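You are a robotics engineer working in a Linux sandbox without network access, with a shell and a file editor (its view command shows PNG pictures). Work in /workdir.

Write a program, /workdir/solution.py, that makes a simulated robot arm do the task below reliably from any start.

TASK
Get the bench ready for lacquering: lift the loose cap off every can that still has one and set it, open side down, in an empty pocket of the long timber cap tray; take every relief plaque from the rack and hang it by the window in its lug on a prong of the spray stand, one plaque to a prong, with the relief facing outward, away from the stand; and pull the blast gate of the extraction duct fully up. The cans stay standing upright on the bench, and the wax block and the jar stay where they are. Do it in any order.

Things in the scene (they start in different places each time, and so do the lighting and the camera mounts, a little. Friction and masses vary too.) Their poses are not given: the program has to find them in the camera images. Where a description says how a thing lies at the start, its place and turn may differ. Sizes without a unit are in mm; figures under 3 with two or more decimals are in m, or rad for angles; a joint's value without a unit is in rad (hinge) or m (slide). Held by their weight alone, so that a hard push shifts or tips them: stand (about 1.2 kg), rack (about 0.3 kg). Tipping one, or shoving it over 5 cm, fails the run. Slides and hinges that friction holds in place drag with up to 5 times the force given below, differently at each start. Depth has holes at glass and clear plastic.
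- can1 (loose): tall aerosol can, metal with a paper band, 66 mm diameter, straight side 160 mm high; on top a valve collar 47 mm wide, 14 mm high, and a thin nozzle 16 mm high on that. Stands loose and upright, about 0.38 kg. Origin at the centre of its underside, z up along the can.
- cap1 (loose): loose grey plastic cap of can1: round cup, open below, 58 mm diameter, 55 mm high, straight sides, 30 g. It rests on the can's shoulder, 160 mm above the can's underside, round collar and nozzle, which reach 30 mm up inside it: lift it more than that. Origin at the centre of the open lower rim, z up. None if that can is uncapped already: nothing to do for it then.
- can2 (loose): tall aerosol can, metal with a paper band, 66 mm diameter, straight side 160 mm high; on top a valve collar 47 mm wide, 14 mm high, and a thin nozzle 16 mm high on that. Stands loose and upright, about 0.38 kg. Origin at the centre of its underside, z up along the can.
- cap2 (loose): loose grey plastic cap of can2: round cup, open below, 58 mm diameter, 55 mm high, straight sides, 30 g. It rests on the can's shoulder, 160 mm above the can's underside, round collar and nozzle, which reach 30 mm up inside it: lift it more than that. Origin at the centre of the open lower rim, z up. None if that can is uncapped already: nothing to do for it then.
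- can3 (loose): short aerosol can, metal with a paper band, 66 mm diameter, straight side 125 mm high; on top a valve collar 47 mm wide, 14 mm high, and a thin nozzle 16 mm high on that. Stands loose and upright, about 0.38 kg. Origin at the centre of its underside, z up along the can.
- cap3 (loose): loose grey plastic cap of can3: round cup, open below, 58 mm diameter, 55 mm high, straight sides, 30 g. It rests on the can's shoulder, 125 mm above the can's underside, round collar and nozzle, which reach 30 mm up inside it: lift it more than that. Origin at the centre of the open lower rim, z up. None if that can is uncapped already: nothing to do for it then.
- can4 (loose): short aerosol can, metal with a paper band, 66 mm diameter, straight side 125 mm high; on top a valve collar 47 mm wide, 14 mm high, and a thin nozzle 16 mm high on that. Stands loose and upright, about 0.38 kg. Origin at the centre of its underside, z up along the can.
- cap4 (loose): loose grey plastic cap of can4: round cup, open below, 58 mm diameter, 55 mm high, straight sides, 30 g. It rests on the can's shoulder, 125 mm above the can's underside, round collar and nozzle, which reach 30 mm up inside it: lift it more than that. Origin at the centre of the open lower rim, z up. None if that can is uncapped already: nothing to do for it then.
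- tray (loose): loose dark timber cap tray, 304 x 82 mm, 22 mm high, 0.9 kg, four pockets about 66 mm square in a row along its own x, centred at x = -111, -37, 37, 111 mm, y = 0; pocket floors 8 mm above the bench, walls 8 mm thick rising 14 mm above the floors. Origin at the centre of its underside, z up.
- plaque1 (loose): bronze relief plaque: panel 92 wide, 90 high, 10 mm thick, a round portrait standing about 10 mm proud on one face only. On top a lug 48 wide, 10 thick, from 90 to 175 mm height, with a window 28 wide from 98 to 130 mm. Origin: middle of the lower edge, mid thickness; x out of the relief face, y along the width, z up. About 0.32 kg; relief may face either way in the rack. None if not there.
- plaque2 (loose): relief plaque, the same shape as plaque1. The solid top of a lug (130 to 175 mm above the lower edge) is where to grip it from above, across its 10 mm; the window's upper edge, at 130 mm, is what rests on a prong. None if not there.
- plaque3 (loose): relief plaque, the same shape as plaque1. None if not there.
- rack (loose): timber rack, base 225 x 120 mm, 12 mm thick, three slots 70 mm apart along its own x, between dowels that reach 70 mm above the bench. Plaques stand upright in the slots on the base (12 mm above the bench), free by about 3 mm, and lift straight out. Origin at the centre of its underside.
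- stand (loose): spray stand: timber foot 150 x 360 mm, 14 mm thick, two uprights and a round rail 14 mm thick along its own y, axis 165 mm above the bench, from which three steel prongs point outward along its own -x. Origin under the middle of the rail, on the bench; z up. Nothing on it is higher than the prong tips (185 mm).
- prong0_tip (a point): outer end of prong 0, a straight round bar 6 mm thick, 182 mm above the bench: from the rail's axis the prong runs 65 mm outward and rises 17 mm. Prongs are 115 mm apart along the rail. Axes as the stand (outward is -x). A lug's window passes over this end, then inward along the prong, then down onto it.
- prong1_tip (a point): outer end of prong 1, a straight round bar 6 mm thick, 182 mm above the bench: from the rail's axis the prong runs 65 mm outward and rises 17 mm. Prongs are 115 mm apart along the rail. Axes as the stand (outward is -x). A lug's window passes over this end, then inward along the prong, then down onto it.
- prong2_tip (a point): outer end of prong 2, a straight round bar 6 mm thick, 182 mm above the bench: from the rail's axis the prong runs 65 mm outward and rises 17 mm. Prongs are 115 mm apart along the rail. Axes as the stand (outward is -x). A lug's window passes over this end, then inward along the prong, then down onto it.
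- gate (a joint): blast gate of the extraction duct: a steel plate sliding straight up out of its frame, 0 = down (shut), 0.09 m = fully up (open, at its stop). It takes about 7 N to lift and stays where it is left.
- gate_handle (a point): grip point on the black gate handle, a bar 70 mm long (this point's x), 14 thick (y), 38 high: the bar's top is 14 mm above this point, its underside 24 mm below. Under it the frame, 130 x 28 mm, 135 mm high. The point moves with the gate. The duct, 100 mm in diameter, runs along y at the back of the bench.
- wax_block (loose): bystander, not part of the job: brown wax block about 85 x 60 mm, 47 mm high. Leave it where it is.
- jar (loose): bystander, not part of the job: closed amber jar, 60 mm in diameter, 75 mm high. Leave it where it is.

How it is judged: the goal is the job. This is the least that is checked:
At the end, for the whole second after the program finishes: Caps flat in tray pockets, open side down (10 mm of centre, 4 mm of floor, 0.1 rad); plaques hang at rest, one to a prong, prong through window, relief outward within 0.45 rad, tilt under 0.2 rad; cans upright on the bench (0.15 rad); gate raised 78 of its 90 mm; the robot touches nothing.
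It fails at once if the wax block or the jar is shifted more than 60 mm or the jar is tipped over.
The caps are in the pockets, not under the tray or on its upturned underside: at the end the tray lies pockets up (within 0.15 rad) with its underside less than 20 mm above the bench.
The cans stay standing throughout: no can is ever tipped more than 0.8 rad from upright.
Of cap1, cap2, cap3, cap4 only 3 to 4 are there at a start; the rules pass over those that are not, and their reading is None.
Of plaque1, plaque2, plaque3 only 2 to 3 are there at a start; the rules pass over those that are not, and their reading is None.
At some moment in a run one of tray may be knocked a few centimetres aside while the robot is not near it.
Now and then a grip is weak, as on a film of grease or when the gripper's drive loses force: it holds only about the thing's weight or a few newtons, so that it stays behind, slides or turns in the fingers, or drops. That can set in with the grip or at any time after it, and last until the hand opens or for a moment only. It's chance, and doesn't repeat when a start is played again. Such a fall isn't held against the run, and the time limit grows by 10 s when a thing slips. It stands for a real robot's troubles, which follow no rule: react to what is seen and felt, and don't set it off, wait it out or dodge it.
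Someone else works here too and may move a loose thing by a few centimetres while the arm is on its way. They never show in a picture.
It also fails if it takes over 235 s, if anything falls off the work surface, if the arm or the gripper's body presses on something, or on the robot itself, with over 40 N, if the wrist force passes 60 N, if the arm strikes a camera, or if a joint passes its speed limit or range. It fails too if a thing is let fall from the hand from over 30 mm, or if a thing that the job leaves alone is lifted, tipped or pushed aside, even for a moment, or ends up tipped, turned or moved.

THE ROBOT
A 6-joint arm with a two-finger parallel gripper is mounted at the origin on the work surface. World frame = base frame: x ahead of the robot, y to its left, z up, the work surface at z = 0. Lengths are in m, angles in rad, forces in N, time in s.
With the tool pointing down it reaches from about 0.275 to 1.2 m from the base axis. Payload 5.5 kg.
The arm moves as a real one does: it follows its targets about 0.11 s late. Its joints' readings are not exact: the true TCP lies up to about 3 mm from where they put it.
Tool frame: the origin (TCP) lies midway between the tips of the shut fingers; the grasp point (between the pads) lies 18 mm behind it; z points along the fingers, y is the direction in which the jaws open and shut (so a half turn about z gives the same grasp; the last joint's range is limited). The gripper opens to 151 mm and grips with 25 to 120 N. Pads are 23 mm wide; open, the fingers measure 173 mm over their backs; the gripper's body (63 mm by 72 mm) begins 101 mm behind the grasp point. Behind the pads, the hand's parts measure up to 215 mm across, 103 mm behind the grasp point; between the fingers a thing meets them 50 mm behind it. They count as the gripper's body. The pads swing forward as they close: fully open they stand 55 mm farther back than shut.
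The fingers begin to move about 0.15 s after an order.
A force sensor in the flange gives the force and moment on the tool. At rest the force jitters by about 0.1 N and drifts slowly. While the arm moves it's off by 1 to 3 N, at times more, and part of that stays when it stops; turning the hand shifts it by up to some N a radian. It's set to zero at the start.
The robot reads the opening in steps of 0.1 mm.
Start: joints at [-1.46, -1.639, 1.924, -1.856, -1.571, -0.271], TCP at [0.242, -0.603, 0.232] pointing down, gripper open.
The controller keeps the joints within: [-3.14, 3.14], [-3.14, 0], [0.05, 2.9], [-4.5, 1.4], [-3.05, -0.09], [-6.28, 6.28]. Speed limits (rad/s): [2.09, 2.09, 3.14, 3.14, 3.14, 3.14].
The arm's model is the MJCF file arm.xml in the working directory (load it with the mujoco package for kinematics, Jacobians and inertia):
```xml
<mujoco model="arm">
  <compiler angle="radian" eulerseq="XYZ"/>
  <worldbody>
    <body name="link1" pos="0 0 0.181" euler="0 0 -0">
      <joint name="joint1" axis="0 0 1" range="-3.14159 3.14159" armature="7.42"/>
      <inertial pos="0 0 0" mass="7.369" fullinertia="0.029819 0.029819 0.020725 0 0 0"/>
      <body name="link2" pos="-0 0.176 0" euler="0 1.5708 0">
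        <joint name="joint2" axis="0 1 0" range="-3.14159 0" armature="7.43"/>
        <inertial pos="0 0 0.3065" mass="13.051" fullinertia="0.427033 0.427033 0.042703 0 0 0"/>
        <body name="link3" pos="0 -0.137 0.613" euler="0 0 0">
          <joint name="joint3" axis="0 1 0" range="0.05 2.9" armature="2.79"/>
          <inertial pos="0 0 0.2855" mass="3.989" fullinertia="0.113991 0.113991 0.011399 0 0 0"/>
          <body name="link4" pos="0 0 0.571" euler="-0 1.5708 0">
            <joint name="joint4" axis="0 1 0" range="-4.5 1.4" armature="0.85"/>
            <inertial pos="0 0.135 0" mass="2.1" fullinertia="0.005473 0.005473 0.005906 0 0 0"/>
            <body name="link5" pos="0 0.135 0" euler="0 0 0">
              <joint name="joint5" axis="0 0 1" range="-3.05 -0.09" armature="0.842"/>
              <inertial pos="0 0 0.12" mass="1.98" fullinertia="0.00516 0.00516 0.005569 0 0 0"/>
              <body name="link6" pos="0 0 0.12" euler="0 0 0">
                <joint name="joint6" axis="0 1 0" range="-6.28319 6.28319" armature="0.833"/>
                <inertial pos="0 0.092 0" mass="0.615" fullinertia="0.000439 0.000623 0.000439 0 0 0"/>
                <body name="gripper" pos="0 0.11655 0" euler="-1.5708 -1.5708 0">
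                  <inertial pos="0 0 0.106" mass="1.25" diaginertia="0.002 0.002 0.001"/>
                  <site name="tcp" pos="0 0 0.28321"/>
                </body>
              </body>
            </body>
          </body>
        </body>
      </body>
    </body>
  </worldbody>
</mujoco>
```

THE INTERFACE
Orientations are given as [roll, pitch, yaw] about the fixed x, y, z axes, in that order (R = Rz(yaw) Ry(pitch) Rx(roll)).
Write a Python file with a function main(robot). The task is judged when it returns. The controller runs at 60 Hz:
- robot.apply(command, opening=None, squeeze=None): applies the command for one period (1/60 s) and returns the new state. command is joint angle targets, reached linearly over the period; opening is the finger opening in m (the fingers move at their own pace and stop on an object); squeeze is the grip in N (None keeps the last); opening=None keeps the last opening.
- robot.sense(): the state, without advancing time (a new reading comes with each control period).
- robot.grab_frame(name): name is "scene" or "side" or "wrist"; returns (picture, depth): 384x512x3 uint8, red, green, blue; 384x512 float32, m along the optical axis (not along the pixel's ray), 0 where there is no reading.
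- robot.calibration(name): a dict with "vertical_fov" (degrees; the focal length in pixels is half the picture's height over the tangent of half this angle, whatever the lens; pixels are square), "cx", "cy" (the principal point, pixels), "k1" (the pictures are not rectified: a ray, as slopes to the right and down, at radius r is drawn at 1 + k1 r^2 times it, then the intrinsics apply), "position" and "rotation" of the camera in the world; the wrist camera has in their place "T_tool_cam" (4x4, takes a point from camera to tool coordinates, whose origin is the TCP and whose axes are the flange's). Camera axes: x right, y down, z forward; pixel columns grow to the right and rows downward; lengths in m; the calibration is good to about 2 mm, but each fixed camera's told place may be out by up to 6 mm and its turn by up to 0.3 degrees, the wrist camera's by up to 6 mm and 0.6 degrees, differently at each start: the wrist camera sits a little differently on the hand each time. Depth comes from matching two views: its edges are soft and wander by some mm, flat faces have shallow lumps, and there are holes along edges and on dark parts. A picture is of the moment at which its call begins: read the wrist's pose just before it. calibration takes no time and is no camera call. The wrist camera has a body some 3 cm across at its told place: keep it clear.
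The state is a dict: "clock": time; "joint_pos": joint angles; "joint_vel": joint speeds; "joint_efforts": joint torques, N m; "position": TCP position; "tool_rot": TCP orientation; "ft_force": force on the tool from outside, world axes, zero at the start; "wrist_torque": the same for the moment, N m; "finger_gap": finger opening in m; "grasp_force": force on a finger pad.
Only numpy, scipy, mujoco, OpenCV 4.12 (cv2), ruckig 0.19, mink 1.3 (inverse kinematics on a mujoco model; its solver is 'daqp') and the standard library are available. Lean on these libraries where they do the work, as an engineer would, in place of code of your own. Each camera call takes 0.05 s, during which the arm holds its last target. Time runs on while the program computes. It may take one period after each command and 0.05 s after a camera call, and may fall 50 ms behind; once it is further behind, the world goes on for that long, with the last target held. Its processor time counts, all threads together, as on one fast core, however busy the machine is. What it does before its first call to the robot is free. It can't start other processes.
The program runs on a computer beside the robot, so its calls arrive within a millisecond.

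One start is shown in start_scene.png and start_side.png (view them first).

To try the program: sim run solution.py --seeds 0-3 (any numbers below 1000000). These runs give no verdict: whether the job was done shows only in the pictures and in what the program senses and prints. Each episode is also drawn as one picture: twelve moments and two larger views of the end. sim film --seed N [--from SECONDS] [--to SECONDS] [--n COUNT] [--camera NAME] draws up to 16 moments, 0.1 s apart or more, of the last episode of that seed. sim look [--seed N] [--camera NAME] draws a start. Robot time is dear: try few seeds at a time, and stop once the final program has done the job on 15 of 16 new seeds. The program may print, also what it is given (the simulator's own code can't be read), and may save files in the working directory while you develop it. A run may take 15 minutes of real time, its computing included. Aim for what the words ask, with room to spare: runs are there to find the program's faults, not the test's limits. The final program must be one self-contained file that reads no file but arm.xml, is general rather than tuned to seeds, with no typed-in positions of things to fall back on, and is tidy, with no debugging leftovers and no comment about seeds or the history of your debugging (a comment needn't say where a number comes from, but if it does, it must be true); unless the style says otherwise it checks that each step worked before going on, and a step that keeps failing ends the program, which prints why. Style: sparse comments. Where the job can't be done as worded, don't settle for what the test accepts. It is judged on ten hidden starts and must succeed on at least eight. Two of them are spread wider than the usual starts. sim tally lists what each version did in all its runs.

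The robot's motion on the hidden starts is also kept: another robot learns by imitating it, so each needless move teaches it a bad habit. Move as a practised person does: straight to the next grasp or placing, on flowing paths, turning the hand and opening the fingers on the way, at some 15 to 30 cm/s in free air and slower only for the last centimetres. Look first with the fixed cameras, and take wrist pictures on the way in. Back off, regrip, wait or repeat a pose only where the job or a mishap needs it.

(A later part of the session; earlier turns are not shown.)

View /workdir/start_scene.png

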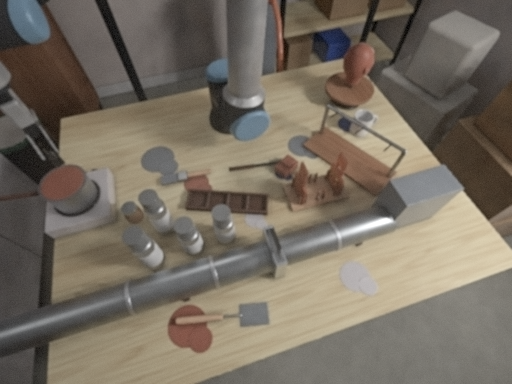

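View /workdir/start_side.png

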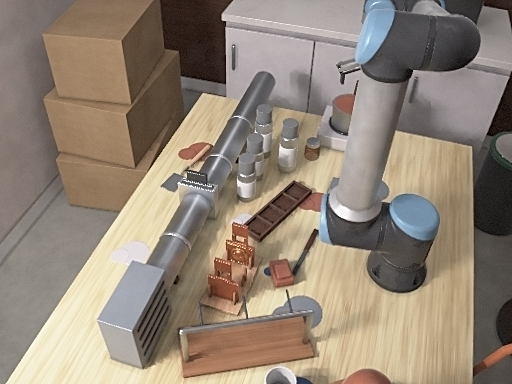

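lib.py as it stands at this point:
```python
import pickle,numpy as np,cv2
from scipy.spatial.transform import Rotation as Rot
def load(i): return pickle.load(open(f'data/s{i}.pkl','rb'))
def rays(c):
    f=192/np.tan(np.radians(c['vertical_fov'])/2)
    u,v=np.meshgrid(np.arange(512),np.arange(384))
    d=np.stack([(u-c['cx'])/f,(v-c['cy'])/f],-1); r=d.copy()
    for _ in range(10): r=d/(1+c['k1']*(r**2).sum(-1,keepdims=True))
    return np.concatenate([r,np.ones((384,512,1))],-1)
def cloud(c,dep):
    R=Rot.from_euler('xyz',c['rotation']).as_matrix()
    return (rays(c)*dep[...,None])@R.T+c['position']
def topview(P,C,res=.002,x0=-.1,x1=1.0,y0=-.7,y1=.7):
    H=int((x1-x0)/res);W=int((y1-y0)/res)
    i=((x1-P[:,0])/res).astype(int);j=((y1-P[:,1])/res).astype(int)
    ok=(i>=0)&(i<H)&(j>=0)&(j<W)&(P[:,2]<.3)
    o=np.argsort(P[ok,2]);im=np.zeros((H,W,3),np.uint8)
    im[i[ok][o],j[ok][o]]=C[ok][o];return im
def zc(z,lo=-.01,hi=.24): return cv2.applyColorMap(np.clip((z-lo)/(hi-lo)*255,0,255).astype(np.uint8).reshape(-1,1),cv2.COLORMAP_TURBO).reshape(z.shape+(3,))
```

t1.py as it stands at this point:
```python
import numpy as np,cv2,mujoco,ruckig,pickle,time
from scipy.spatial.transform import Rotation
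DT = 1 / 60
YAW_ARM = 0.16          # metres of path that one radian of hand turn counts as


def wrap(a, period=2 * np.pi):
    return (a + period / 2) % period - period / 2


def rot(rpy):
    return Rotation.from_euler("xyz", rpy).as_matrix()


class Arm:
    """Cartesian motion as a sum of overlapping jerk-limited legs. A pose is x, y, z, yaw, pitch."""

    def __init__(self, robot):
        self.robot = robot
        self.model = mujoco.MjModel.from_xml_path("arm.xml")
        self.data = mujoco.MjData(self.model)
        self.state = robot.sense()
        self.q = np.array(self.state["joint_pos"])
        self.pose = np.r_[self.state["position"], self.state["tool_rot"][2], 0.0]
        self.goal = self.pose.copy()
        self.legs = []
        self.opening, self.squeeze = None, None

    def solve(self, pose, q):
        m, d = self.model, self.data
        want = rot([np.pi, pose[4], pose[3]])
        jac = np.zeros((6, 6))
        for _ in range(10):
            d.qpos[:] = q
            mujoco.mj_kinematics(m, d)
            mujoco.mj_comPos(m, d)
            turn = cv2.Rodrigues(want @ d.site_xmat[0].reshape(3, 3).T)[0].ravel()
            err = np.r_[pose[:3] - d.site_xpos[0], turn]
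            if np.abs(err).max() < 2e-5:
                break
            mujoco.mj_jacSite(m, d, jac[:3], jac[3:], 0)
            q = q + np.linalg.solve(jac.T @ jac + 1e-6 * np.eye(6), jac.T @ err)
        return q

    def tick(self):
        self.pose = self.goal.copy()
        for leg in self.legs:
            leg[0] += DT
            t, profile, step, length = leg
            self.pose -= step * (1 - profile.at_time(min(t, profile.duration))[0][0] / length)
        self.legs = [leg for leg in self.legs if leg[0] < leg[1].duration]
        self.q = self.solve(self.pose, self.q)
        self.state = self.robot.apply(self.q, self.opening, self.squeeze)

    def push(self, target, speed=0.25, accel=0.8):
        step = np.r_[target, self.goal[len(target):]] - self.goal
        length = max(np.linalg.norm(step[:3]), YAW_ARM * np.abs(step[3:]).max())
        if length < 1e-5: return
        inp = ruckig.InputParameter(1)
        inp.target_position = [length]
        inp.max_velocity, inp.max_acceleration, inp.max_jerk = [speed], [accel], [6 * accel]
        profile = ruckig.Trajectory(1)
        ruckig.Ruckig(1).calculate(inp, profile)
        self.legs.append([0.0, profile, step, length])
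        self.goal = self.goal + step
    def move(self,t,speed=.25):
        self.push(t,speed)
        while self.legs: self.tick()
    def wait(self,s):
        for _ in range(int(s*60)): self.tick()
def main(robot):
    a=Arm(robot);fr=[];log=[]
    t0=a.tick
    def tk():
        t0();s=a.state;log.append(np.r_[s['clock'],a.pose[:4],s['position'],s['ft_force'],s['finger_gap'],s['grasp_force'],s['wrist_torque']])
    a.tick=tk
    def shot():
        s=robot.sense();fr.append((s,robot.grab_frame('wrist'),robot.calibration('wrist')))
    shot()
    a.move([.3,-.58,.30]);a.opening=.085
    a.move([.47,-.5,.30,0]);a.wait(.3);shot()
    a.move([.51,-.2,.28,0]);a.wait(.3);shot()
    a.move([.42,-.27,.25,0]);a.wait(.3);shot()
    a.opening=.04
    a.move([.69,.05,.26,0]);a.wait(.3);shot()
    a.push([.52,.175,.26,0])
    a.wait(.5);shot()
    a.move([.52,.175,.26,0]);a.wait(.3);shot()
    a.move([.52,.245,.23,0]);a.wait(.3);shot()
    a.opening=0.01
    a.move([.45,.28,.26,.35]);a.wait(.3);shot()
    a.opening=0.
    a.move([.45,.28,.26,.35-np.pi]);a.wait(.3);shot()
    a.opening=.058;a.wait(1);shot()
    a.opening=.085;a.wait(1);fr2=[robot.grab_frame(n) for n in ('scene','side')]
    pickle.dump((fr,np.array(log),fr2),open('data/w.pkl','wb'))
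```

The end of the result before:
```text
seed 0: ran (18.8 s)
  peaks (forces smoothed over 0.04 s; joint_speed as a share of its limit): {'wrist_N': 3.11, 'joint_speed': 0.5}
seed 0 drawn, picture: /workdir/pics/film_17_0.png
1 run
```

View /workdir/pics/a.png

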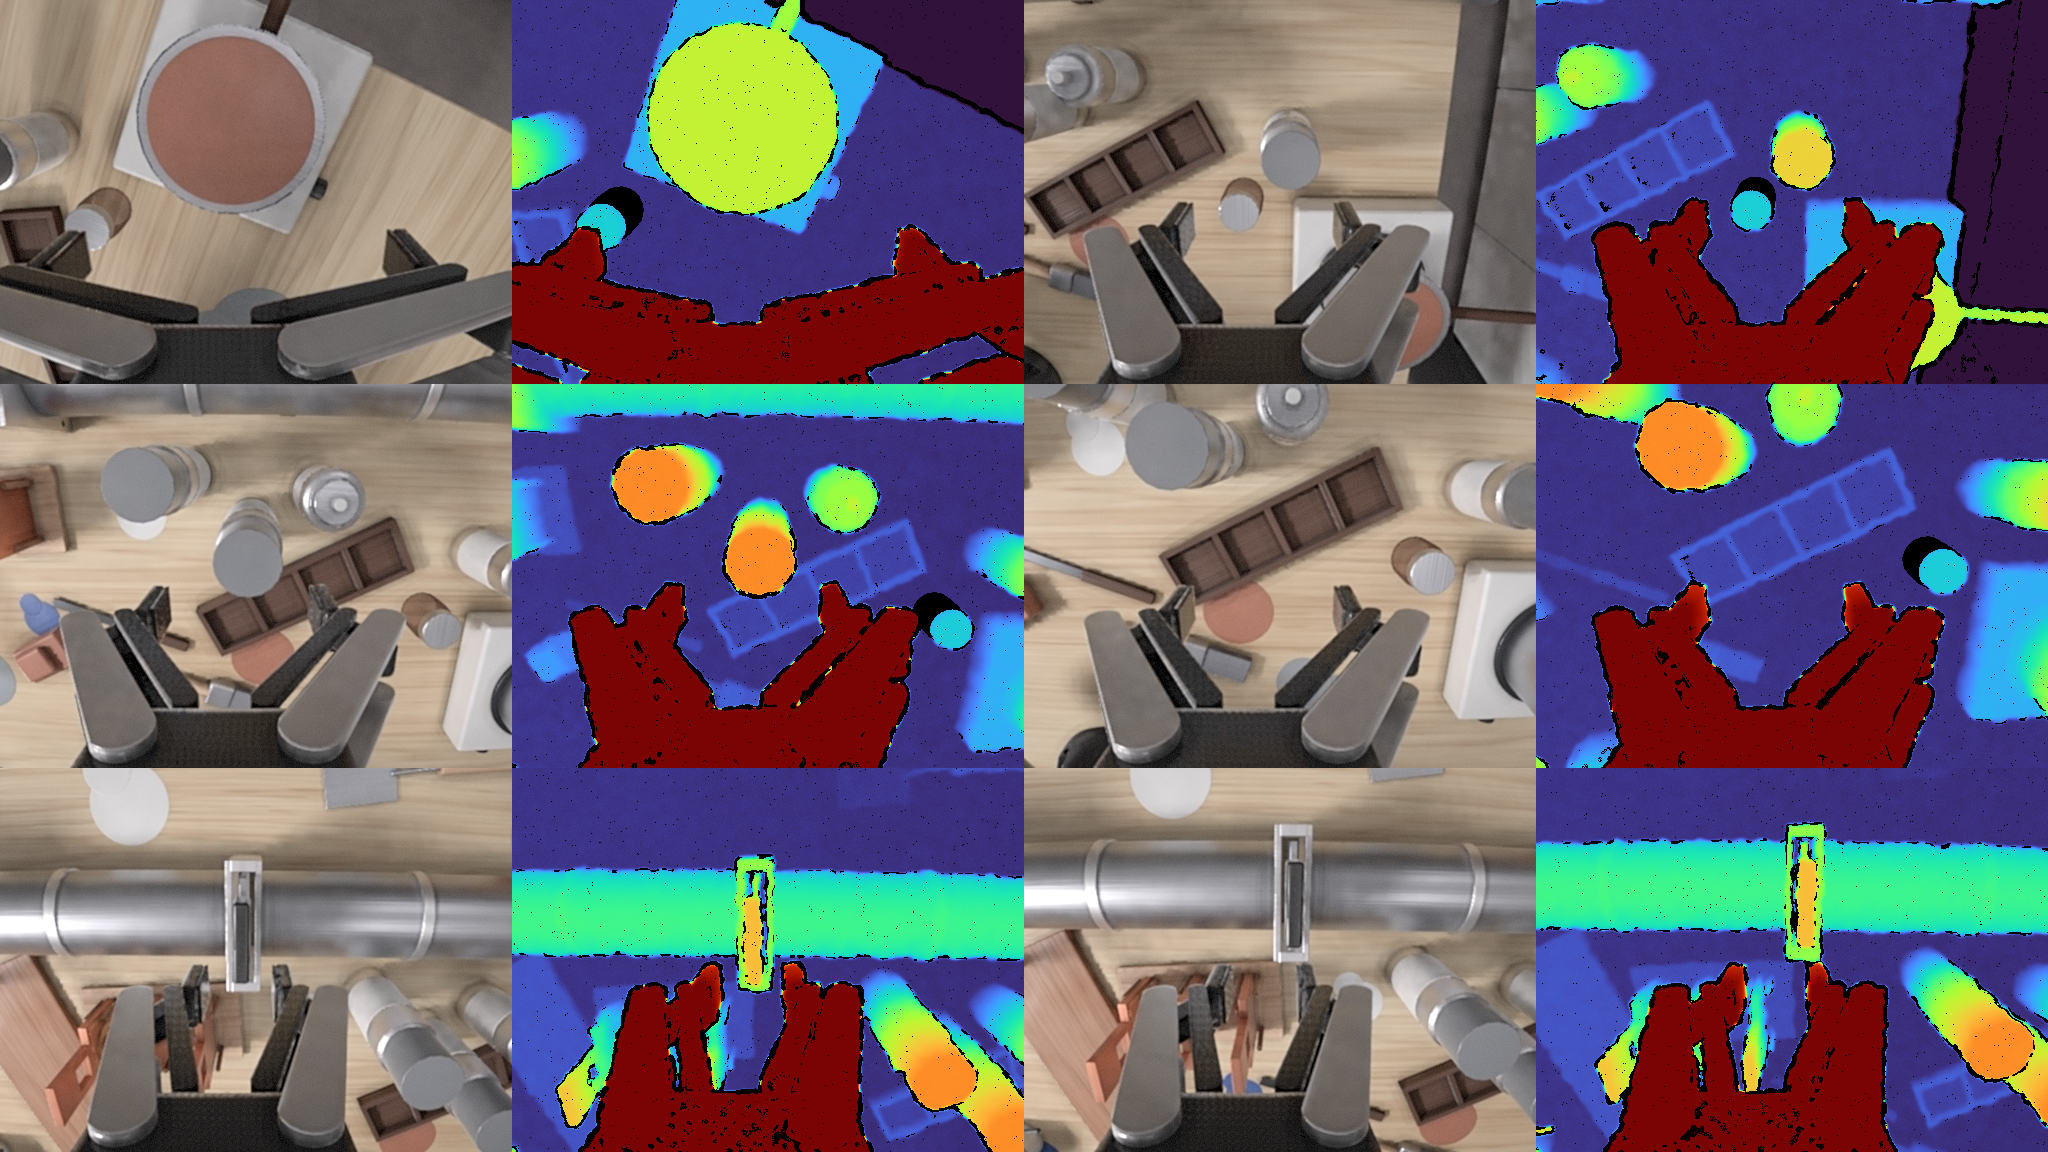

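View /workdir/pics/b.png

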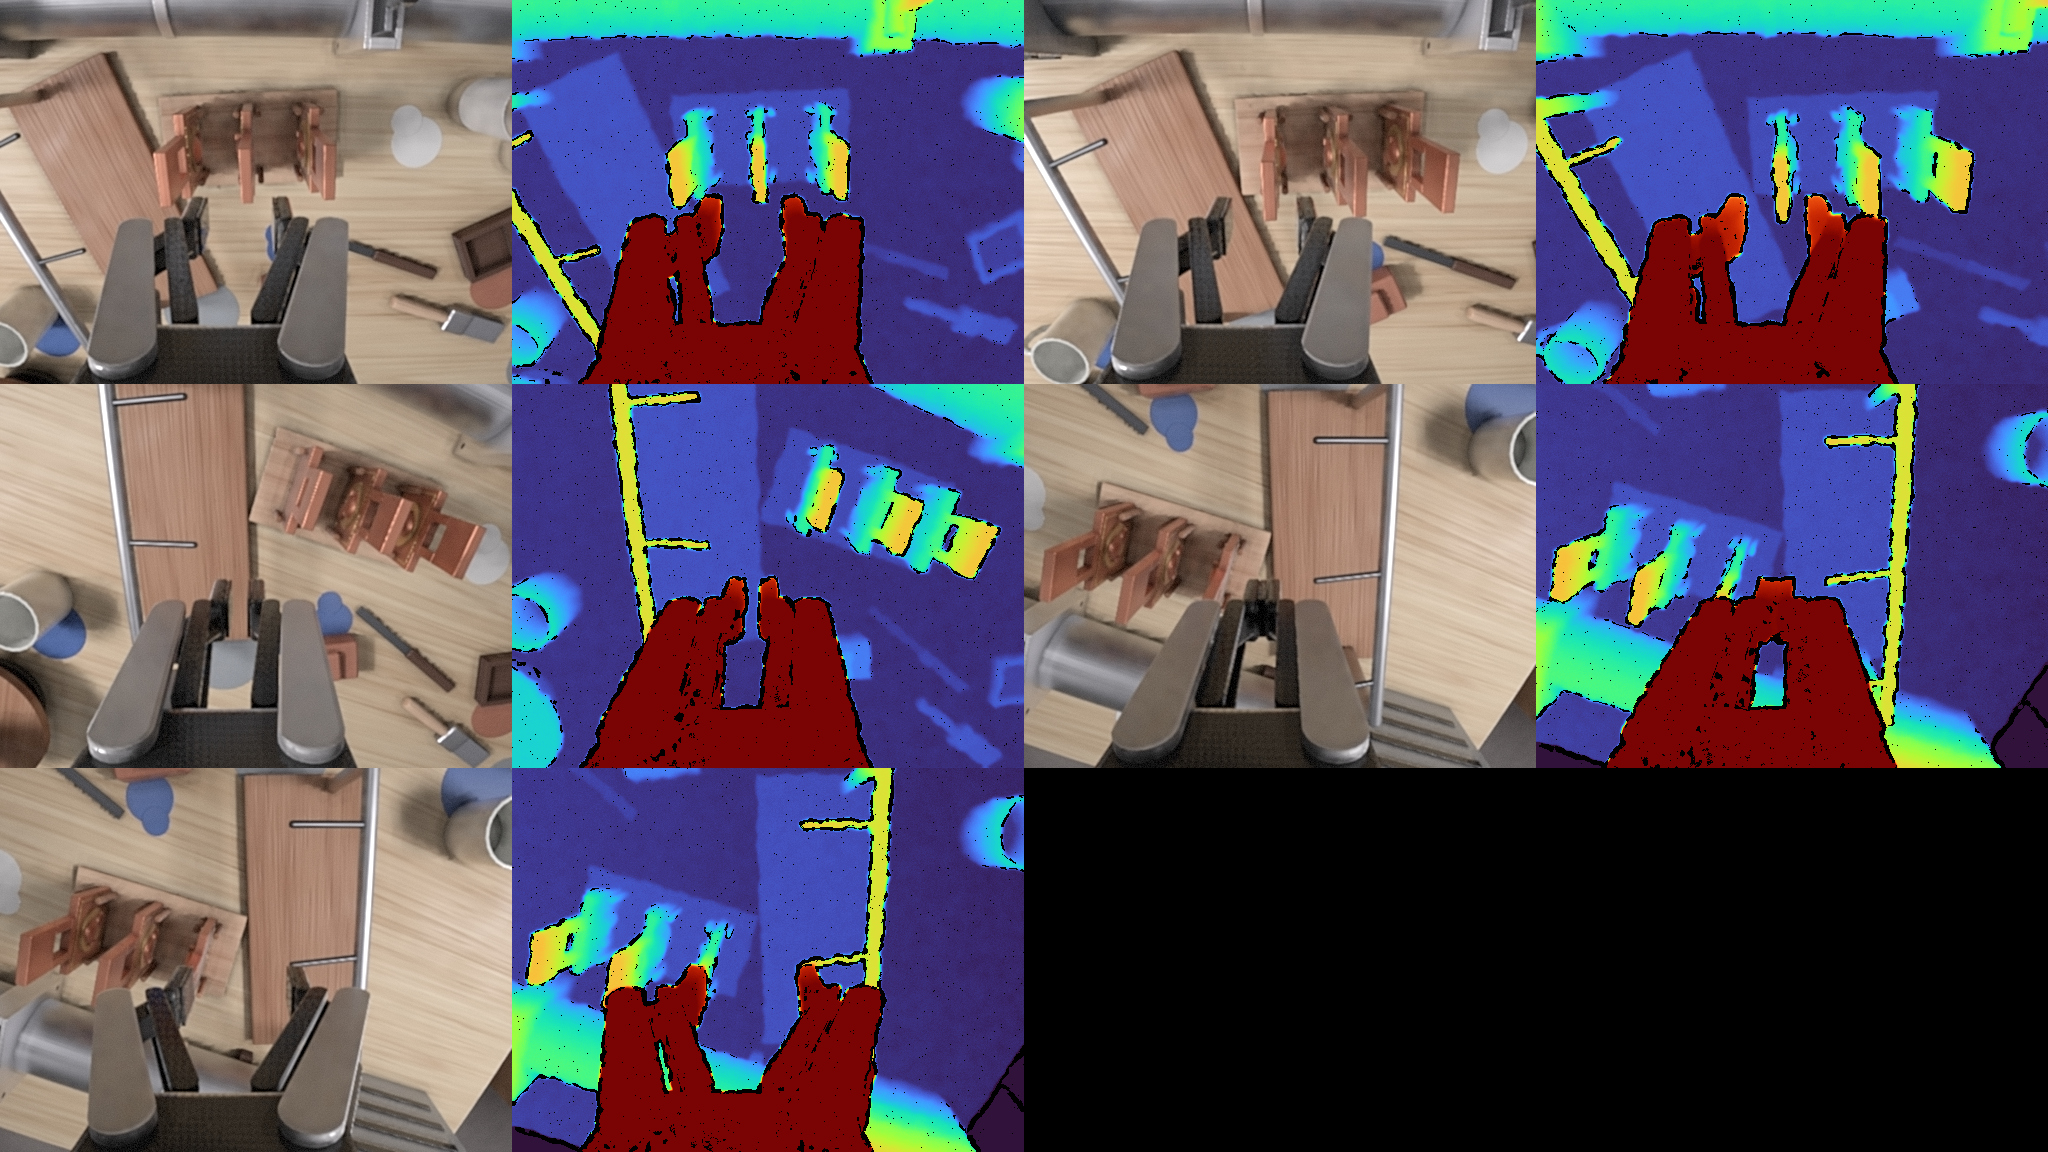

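```bash
cd /workdir; cat >> lib.py <<'E'
def plot(series,size=(1400,500),xl=None,yl=None,dots=False,grid=None):
    im=np.full((size[1],size[0],3),255,np.uint8)
    X=np.concatenate([s[0] for s in series]);Y=np.concatenate([s[1] for s in series])
    xl=xl or (X.min(),X.max());yl=yl or (Y.min(),Y.max()+1e-9)
    fx=lambda x:((np.asarray(x)-xl[0])/(xl[1]-xl[0])*(size[0]-1)).astype(int);fy=lambda y:((yl[1]-np.asarray(y))/(yl[1]-yl[0])*(size[1]-1)).astype(int)
    def st(l):
        s=10**np.floor(np.log10((l[1]-l[0])/5));s*=[1,2,5][int(np.searchsorted([20,40],(l[1]-l[0])/s))];return np.arange(np.ceil(l[0]/s)*s,l[1],s)
    for x in st(xl): cv2.line(im,(int(fx(x)),0),(int(fx(x)),size[1]),(220,)*3);cv2.putText(im,'%.4g'%round(x,6),(int(fx(x)),size[1]-3),0,.4,(0,0,0))
    for y in st(yl): cv2.line(im,(0,int(fy(y))),(size[0],int(fy(y))),(220,)*3);cv2.putText(im,'%.4g'%round(y,6),(0,int(fy(y))),0,.4,(0,0,0))
    cols=[(0,0,255),(0,160,0),(255,0,0),(0,0,0),(255,0,255),(0,180,180),(180,180,0)]
    for k,(x,y) in enumerate(series):
        p=np.c_[fx(x),fy(y)]
        if dots:
            ok=(p>=0).all(1)&(p<np.array(size)-1).all(1)
            for a,b in((0,0),(0,1),(1,0),(1,1))[:dots if dots is not True else 1]: im[p[ok,1]+a,p[ok,0]+b]=cols[k%7]
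        else: cv2.polylines(im,[p.astype(np.int32)],False,cols[k%7])
    return im
E
python - <<'E'
from lib import *
fr,log,_=pickle.load(open('data/w.pkl','rb'))
S=[];S2=[]
for k in [0,1,10,6,9]:
    s,(im,dep),c=fr[k];T=c['T_tool_cam'];P=((rays(c)*dep[...,None])@T[:3,:3].T+T[:3,3])[dep>0]*1000
    P=P[P[:,2]<8];S.append((P[:,1],P[:,2]));Q=P[P[:,2]>-60];S2.append((Q[:,0],Q[:,2]));print(s['finger_gap'])
cv2.imwrite('pics/a.png',np.hstack([plot(S,(1440,1020),(-120,120),(-160,10),True),plot(S2,(480,1020),(-40,40),(-160,10),True)]))
t=log[:,0]
cv2.imwrite('pics/b.png',np.vstack([plot([(t,log[:,i]) for i in (8,9,10)],(1800,350)),plot([(t,log[:,i]-log[:,i+4]) for i in (1,2,3)],(1800,350)),plot([(t,log[:,11])],(1800,250)),plot([(t,log[:,i]) for i in (13,14,15)],(1800,250))]))
for s,(im,dep),c in fr:
    R=Rot.from_euler('xyz',s['tool_rot']).as_matrix();T=c['T_tool_cam']
    Q=(((rays(c)*dep[...,None])@T[:3,:3].T+T[:3,3])@R.T)[dep>0]+[0,0,s['position'][2]]
    m=abs(Q[:,2])<.012
    for _ in range(4):
        A=np.c_[Q[:,:2],np.ones(len(Q))];cf=np.linalg.lstsq(A[m],Q[m,2])[0];r=A@cf-Q[:,2];m=abs(r)<.003
    print(cf.round(4),r[m].std().round(4),s['grasp_force'])
E
```

View /workdir/pics/a.png

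View /workdir/pics/b.png

View /workdir/pics/film_17_0.png

```text
0.150792
0.085034
0.05795
0.040015999999999996
0.0
[0.0038 0.0017 0.0034] 0.001 0.0
[-0.0038  0.0041  0.0034] 0.0011 0.0
[-0.0021  0.0038  0.0033] 0.0011 0.0
[-0.0034  0.004   0.0032] 0.001 0.0
[0.0008 0.004  0.0036] 0.0011 0.0
[0.0004 0.0044 0.0034] 0.0011 0.0
[0.0013 0.0048 0.0033] 0.001 0.0
[0.0019 0.0053 0.0034] 0.001 0.0
[-0.0011  0.0042  0.0032] 0.001 0.0
[ 0.0086 -0.0114  0.0032] 0.001 0.0
[ 0.0085 -0.0113  0.0032] 0.001 0.0
```

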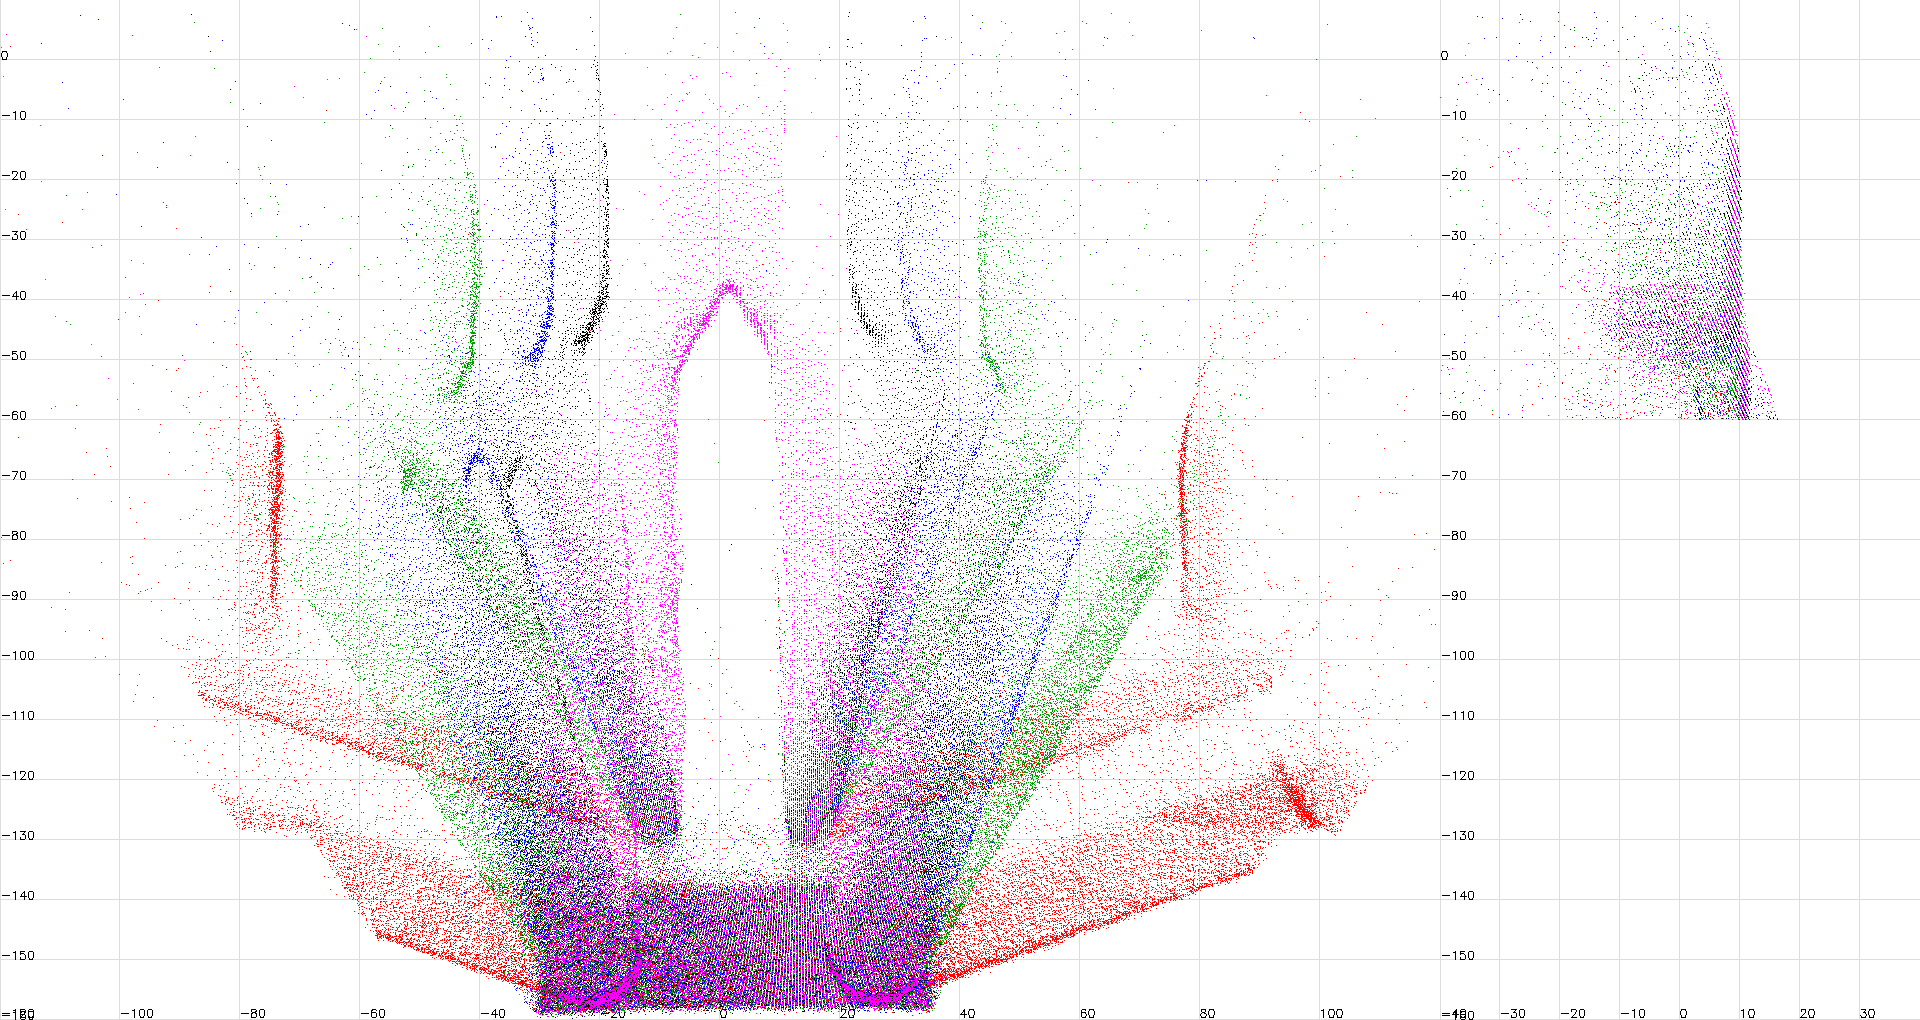

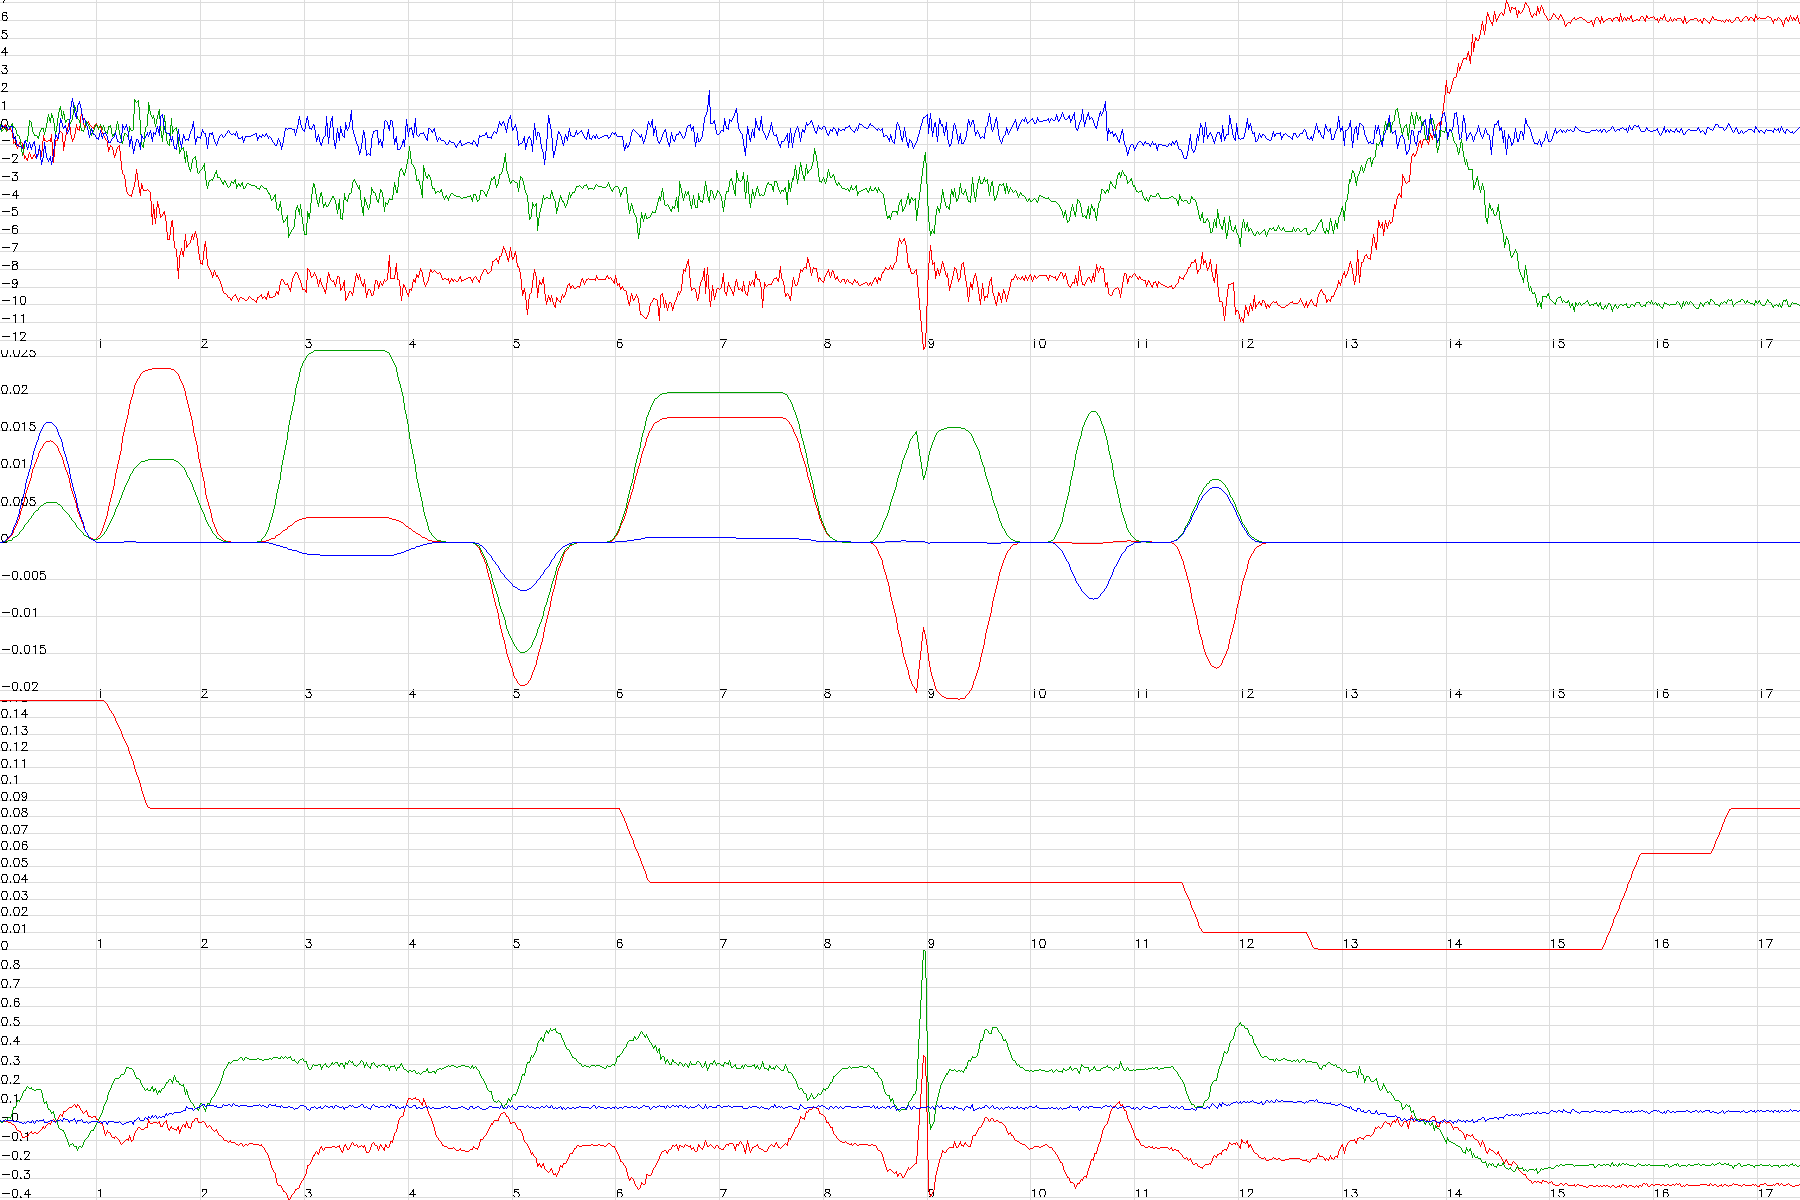

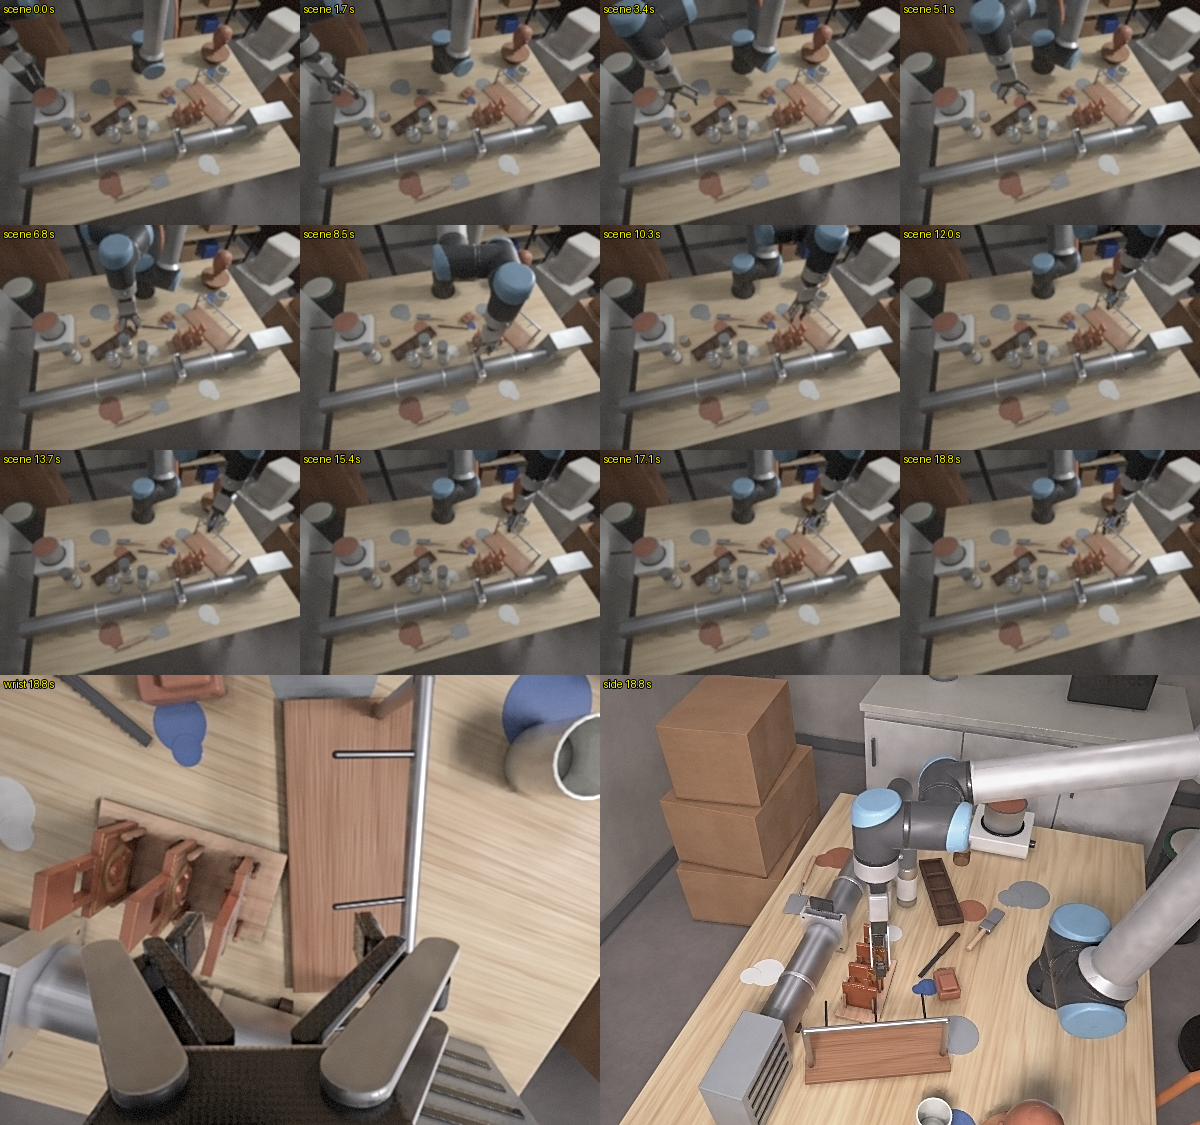

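```bash
cd /workdir; python - <<'E'
from lib import *
out=[]
for i in range(16):
    d=load(i);s=d['state'];c=d['wrist_cal'];T=c['T_tool_cam'];dep=d['wrist'][0][1]
    P=((rays(c)*dep[...,None])@T[:3,:3].T+T[:3,3]);Q=P[dep>0]
    m=abs(Q[:,2]-s['position'][2])<.015
    for _ in range(4):
        A=np.c_[Q[:,:2],np.ones(len(Q))];cf=np.linalg.lstsq(A[m],Q[m,2])[0];r=A@cf-Q[:,2];m=abs(r)<.003
    Rl=Rot.from_rotvec([-cf[1],cf[0],0]).as_matrix();Q=Q@Rl.T
    Q=Q*1000
    pad=Q[(Q[:,2]>-88)&(Q[:,2]<-66)&(Q[:,0]<4)&(Q[:,0]>-8)&(abs(abs(Q[:,1])-75.4)<9)]
    l,r_=np.median(pad[pad[:,1]<0,1]),np.median(pad[pad[:,1]>0,1])
    body=Q[(abs(Q[:,1]-(l+r_)/2)<10)&(Q[:,2]>-156)&(Q[:,2]<-144)]
    link=Q[(abs(abs(Q[:,1]-(l+r_)/2)-60)<15)&(Q[:,2]>-142)&(Q[:,2]<-132)&(Q[:,0]>10)]
    bz=Q[(abs(Q[:,1]-(l+r_)/2)<8)&(Q[:,2]<-125)]
    o=[cf[0]*1e3,cf[1]*1e3,(cf[2]-s['position'][2])*1e3,(l+r_)/2,r_-l,np.median(body[:,0]),np.median(link[link[:,1]>0,0]),np.median(link[link[:,1]<0,0]),np.percentile(bz[:,2],90)];out.append(o);print(np.round(o,1))
    if i==0:
        x=zc(P[...,0],-.02,.05);x[(P[...,2]>0)|(dep==0)]=0;z=zc(P[...,2],-.17,-.04);z[(P[...,2]>0)|(dep==0)]=0
        cv2.imwrite('pics/a.png',cv2.resize(np.vstack([x[200:],z[200:]]),None,fx=3,fy=3,interpolation=0))
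print(np.mean(out,0).round(1),np.std(out,0).round(1))
E
```

View /workdir/pics/a.png

```text
[ 1.000e-01  4.200e+00 -3.400e+00  1.200e+00  1.512e+02  1.420e+01
  1.830e+01  1.810e+01 -1.402e+02]
[   0.7   -1.8   -3.4   -3.9  150.8   15.1   19.1   19.  -139.3]
[   0.8    0.3   -5.2    0.2  150.9   17.9   21.8   22.  -141.1]
[  -2.6   -5.2   -0.3    1.4  148.5   22.    25.5   26.1 -137.5]
[  -1.7   -9.2   -0.6    1.2  150.2   13.2   16.9   17.4 -137.8]
[   1.2   -2.1    0.9    0.5  149.9   18.5   22.5   21.9 -136.1]
[   1.1   -0.9   -9.3    1.8  149.3   17.8   21.8   21.5 -143. ]
[   4.1   -6.2   -2.9   -0.9  151.1   16.8   21.1   20.3 -139.7]
[-1.000e-01 -9.900e+00 -1.000e+00 -1.100e+00  1.513e+02  1.600e+01
  1.940e+01  2.000e+01 -1.391e+02]
[  -8.3   -6.2   -4.3    2.8  150.9   18.6   22.4   22.5 -140.2]
[  -2.1    0.7    2.1   -3.9  151.4   13.9   17.7   17.8 -135.9]
[  -0.2  -13.2   -2.     3.   150.2   13.    16.8   16.8 -136.8]
[  -0.5    0.5   -9.7   -0.5  149.2   20.2   23.9   24.3 -142.9]
[  -7.3   -9.3   -7.2    3.8  150.    18.7   22.4   22.6 -141.2]
[-3.900e+00 -1.000e-01 -7.200e+00  1.200e+00  1.489e+02  1.600e+01
  1.970e+01  2.000e+01 -1.401e+02]
[   7.3   -0.4   -7.1   -5.7  150.2   18.    21.8   21.7 -142.1]
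[-7.000e-01 -3.700e+00 -3.800e+00  1.000e-01  1.502e+02  1.690e+01
  2.070e+01  2.080e+01 -1.396e+02] [3.7 4.7 3.5 2.6 0.9 2.5 2.4 2.5 2.2]
```

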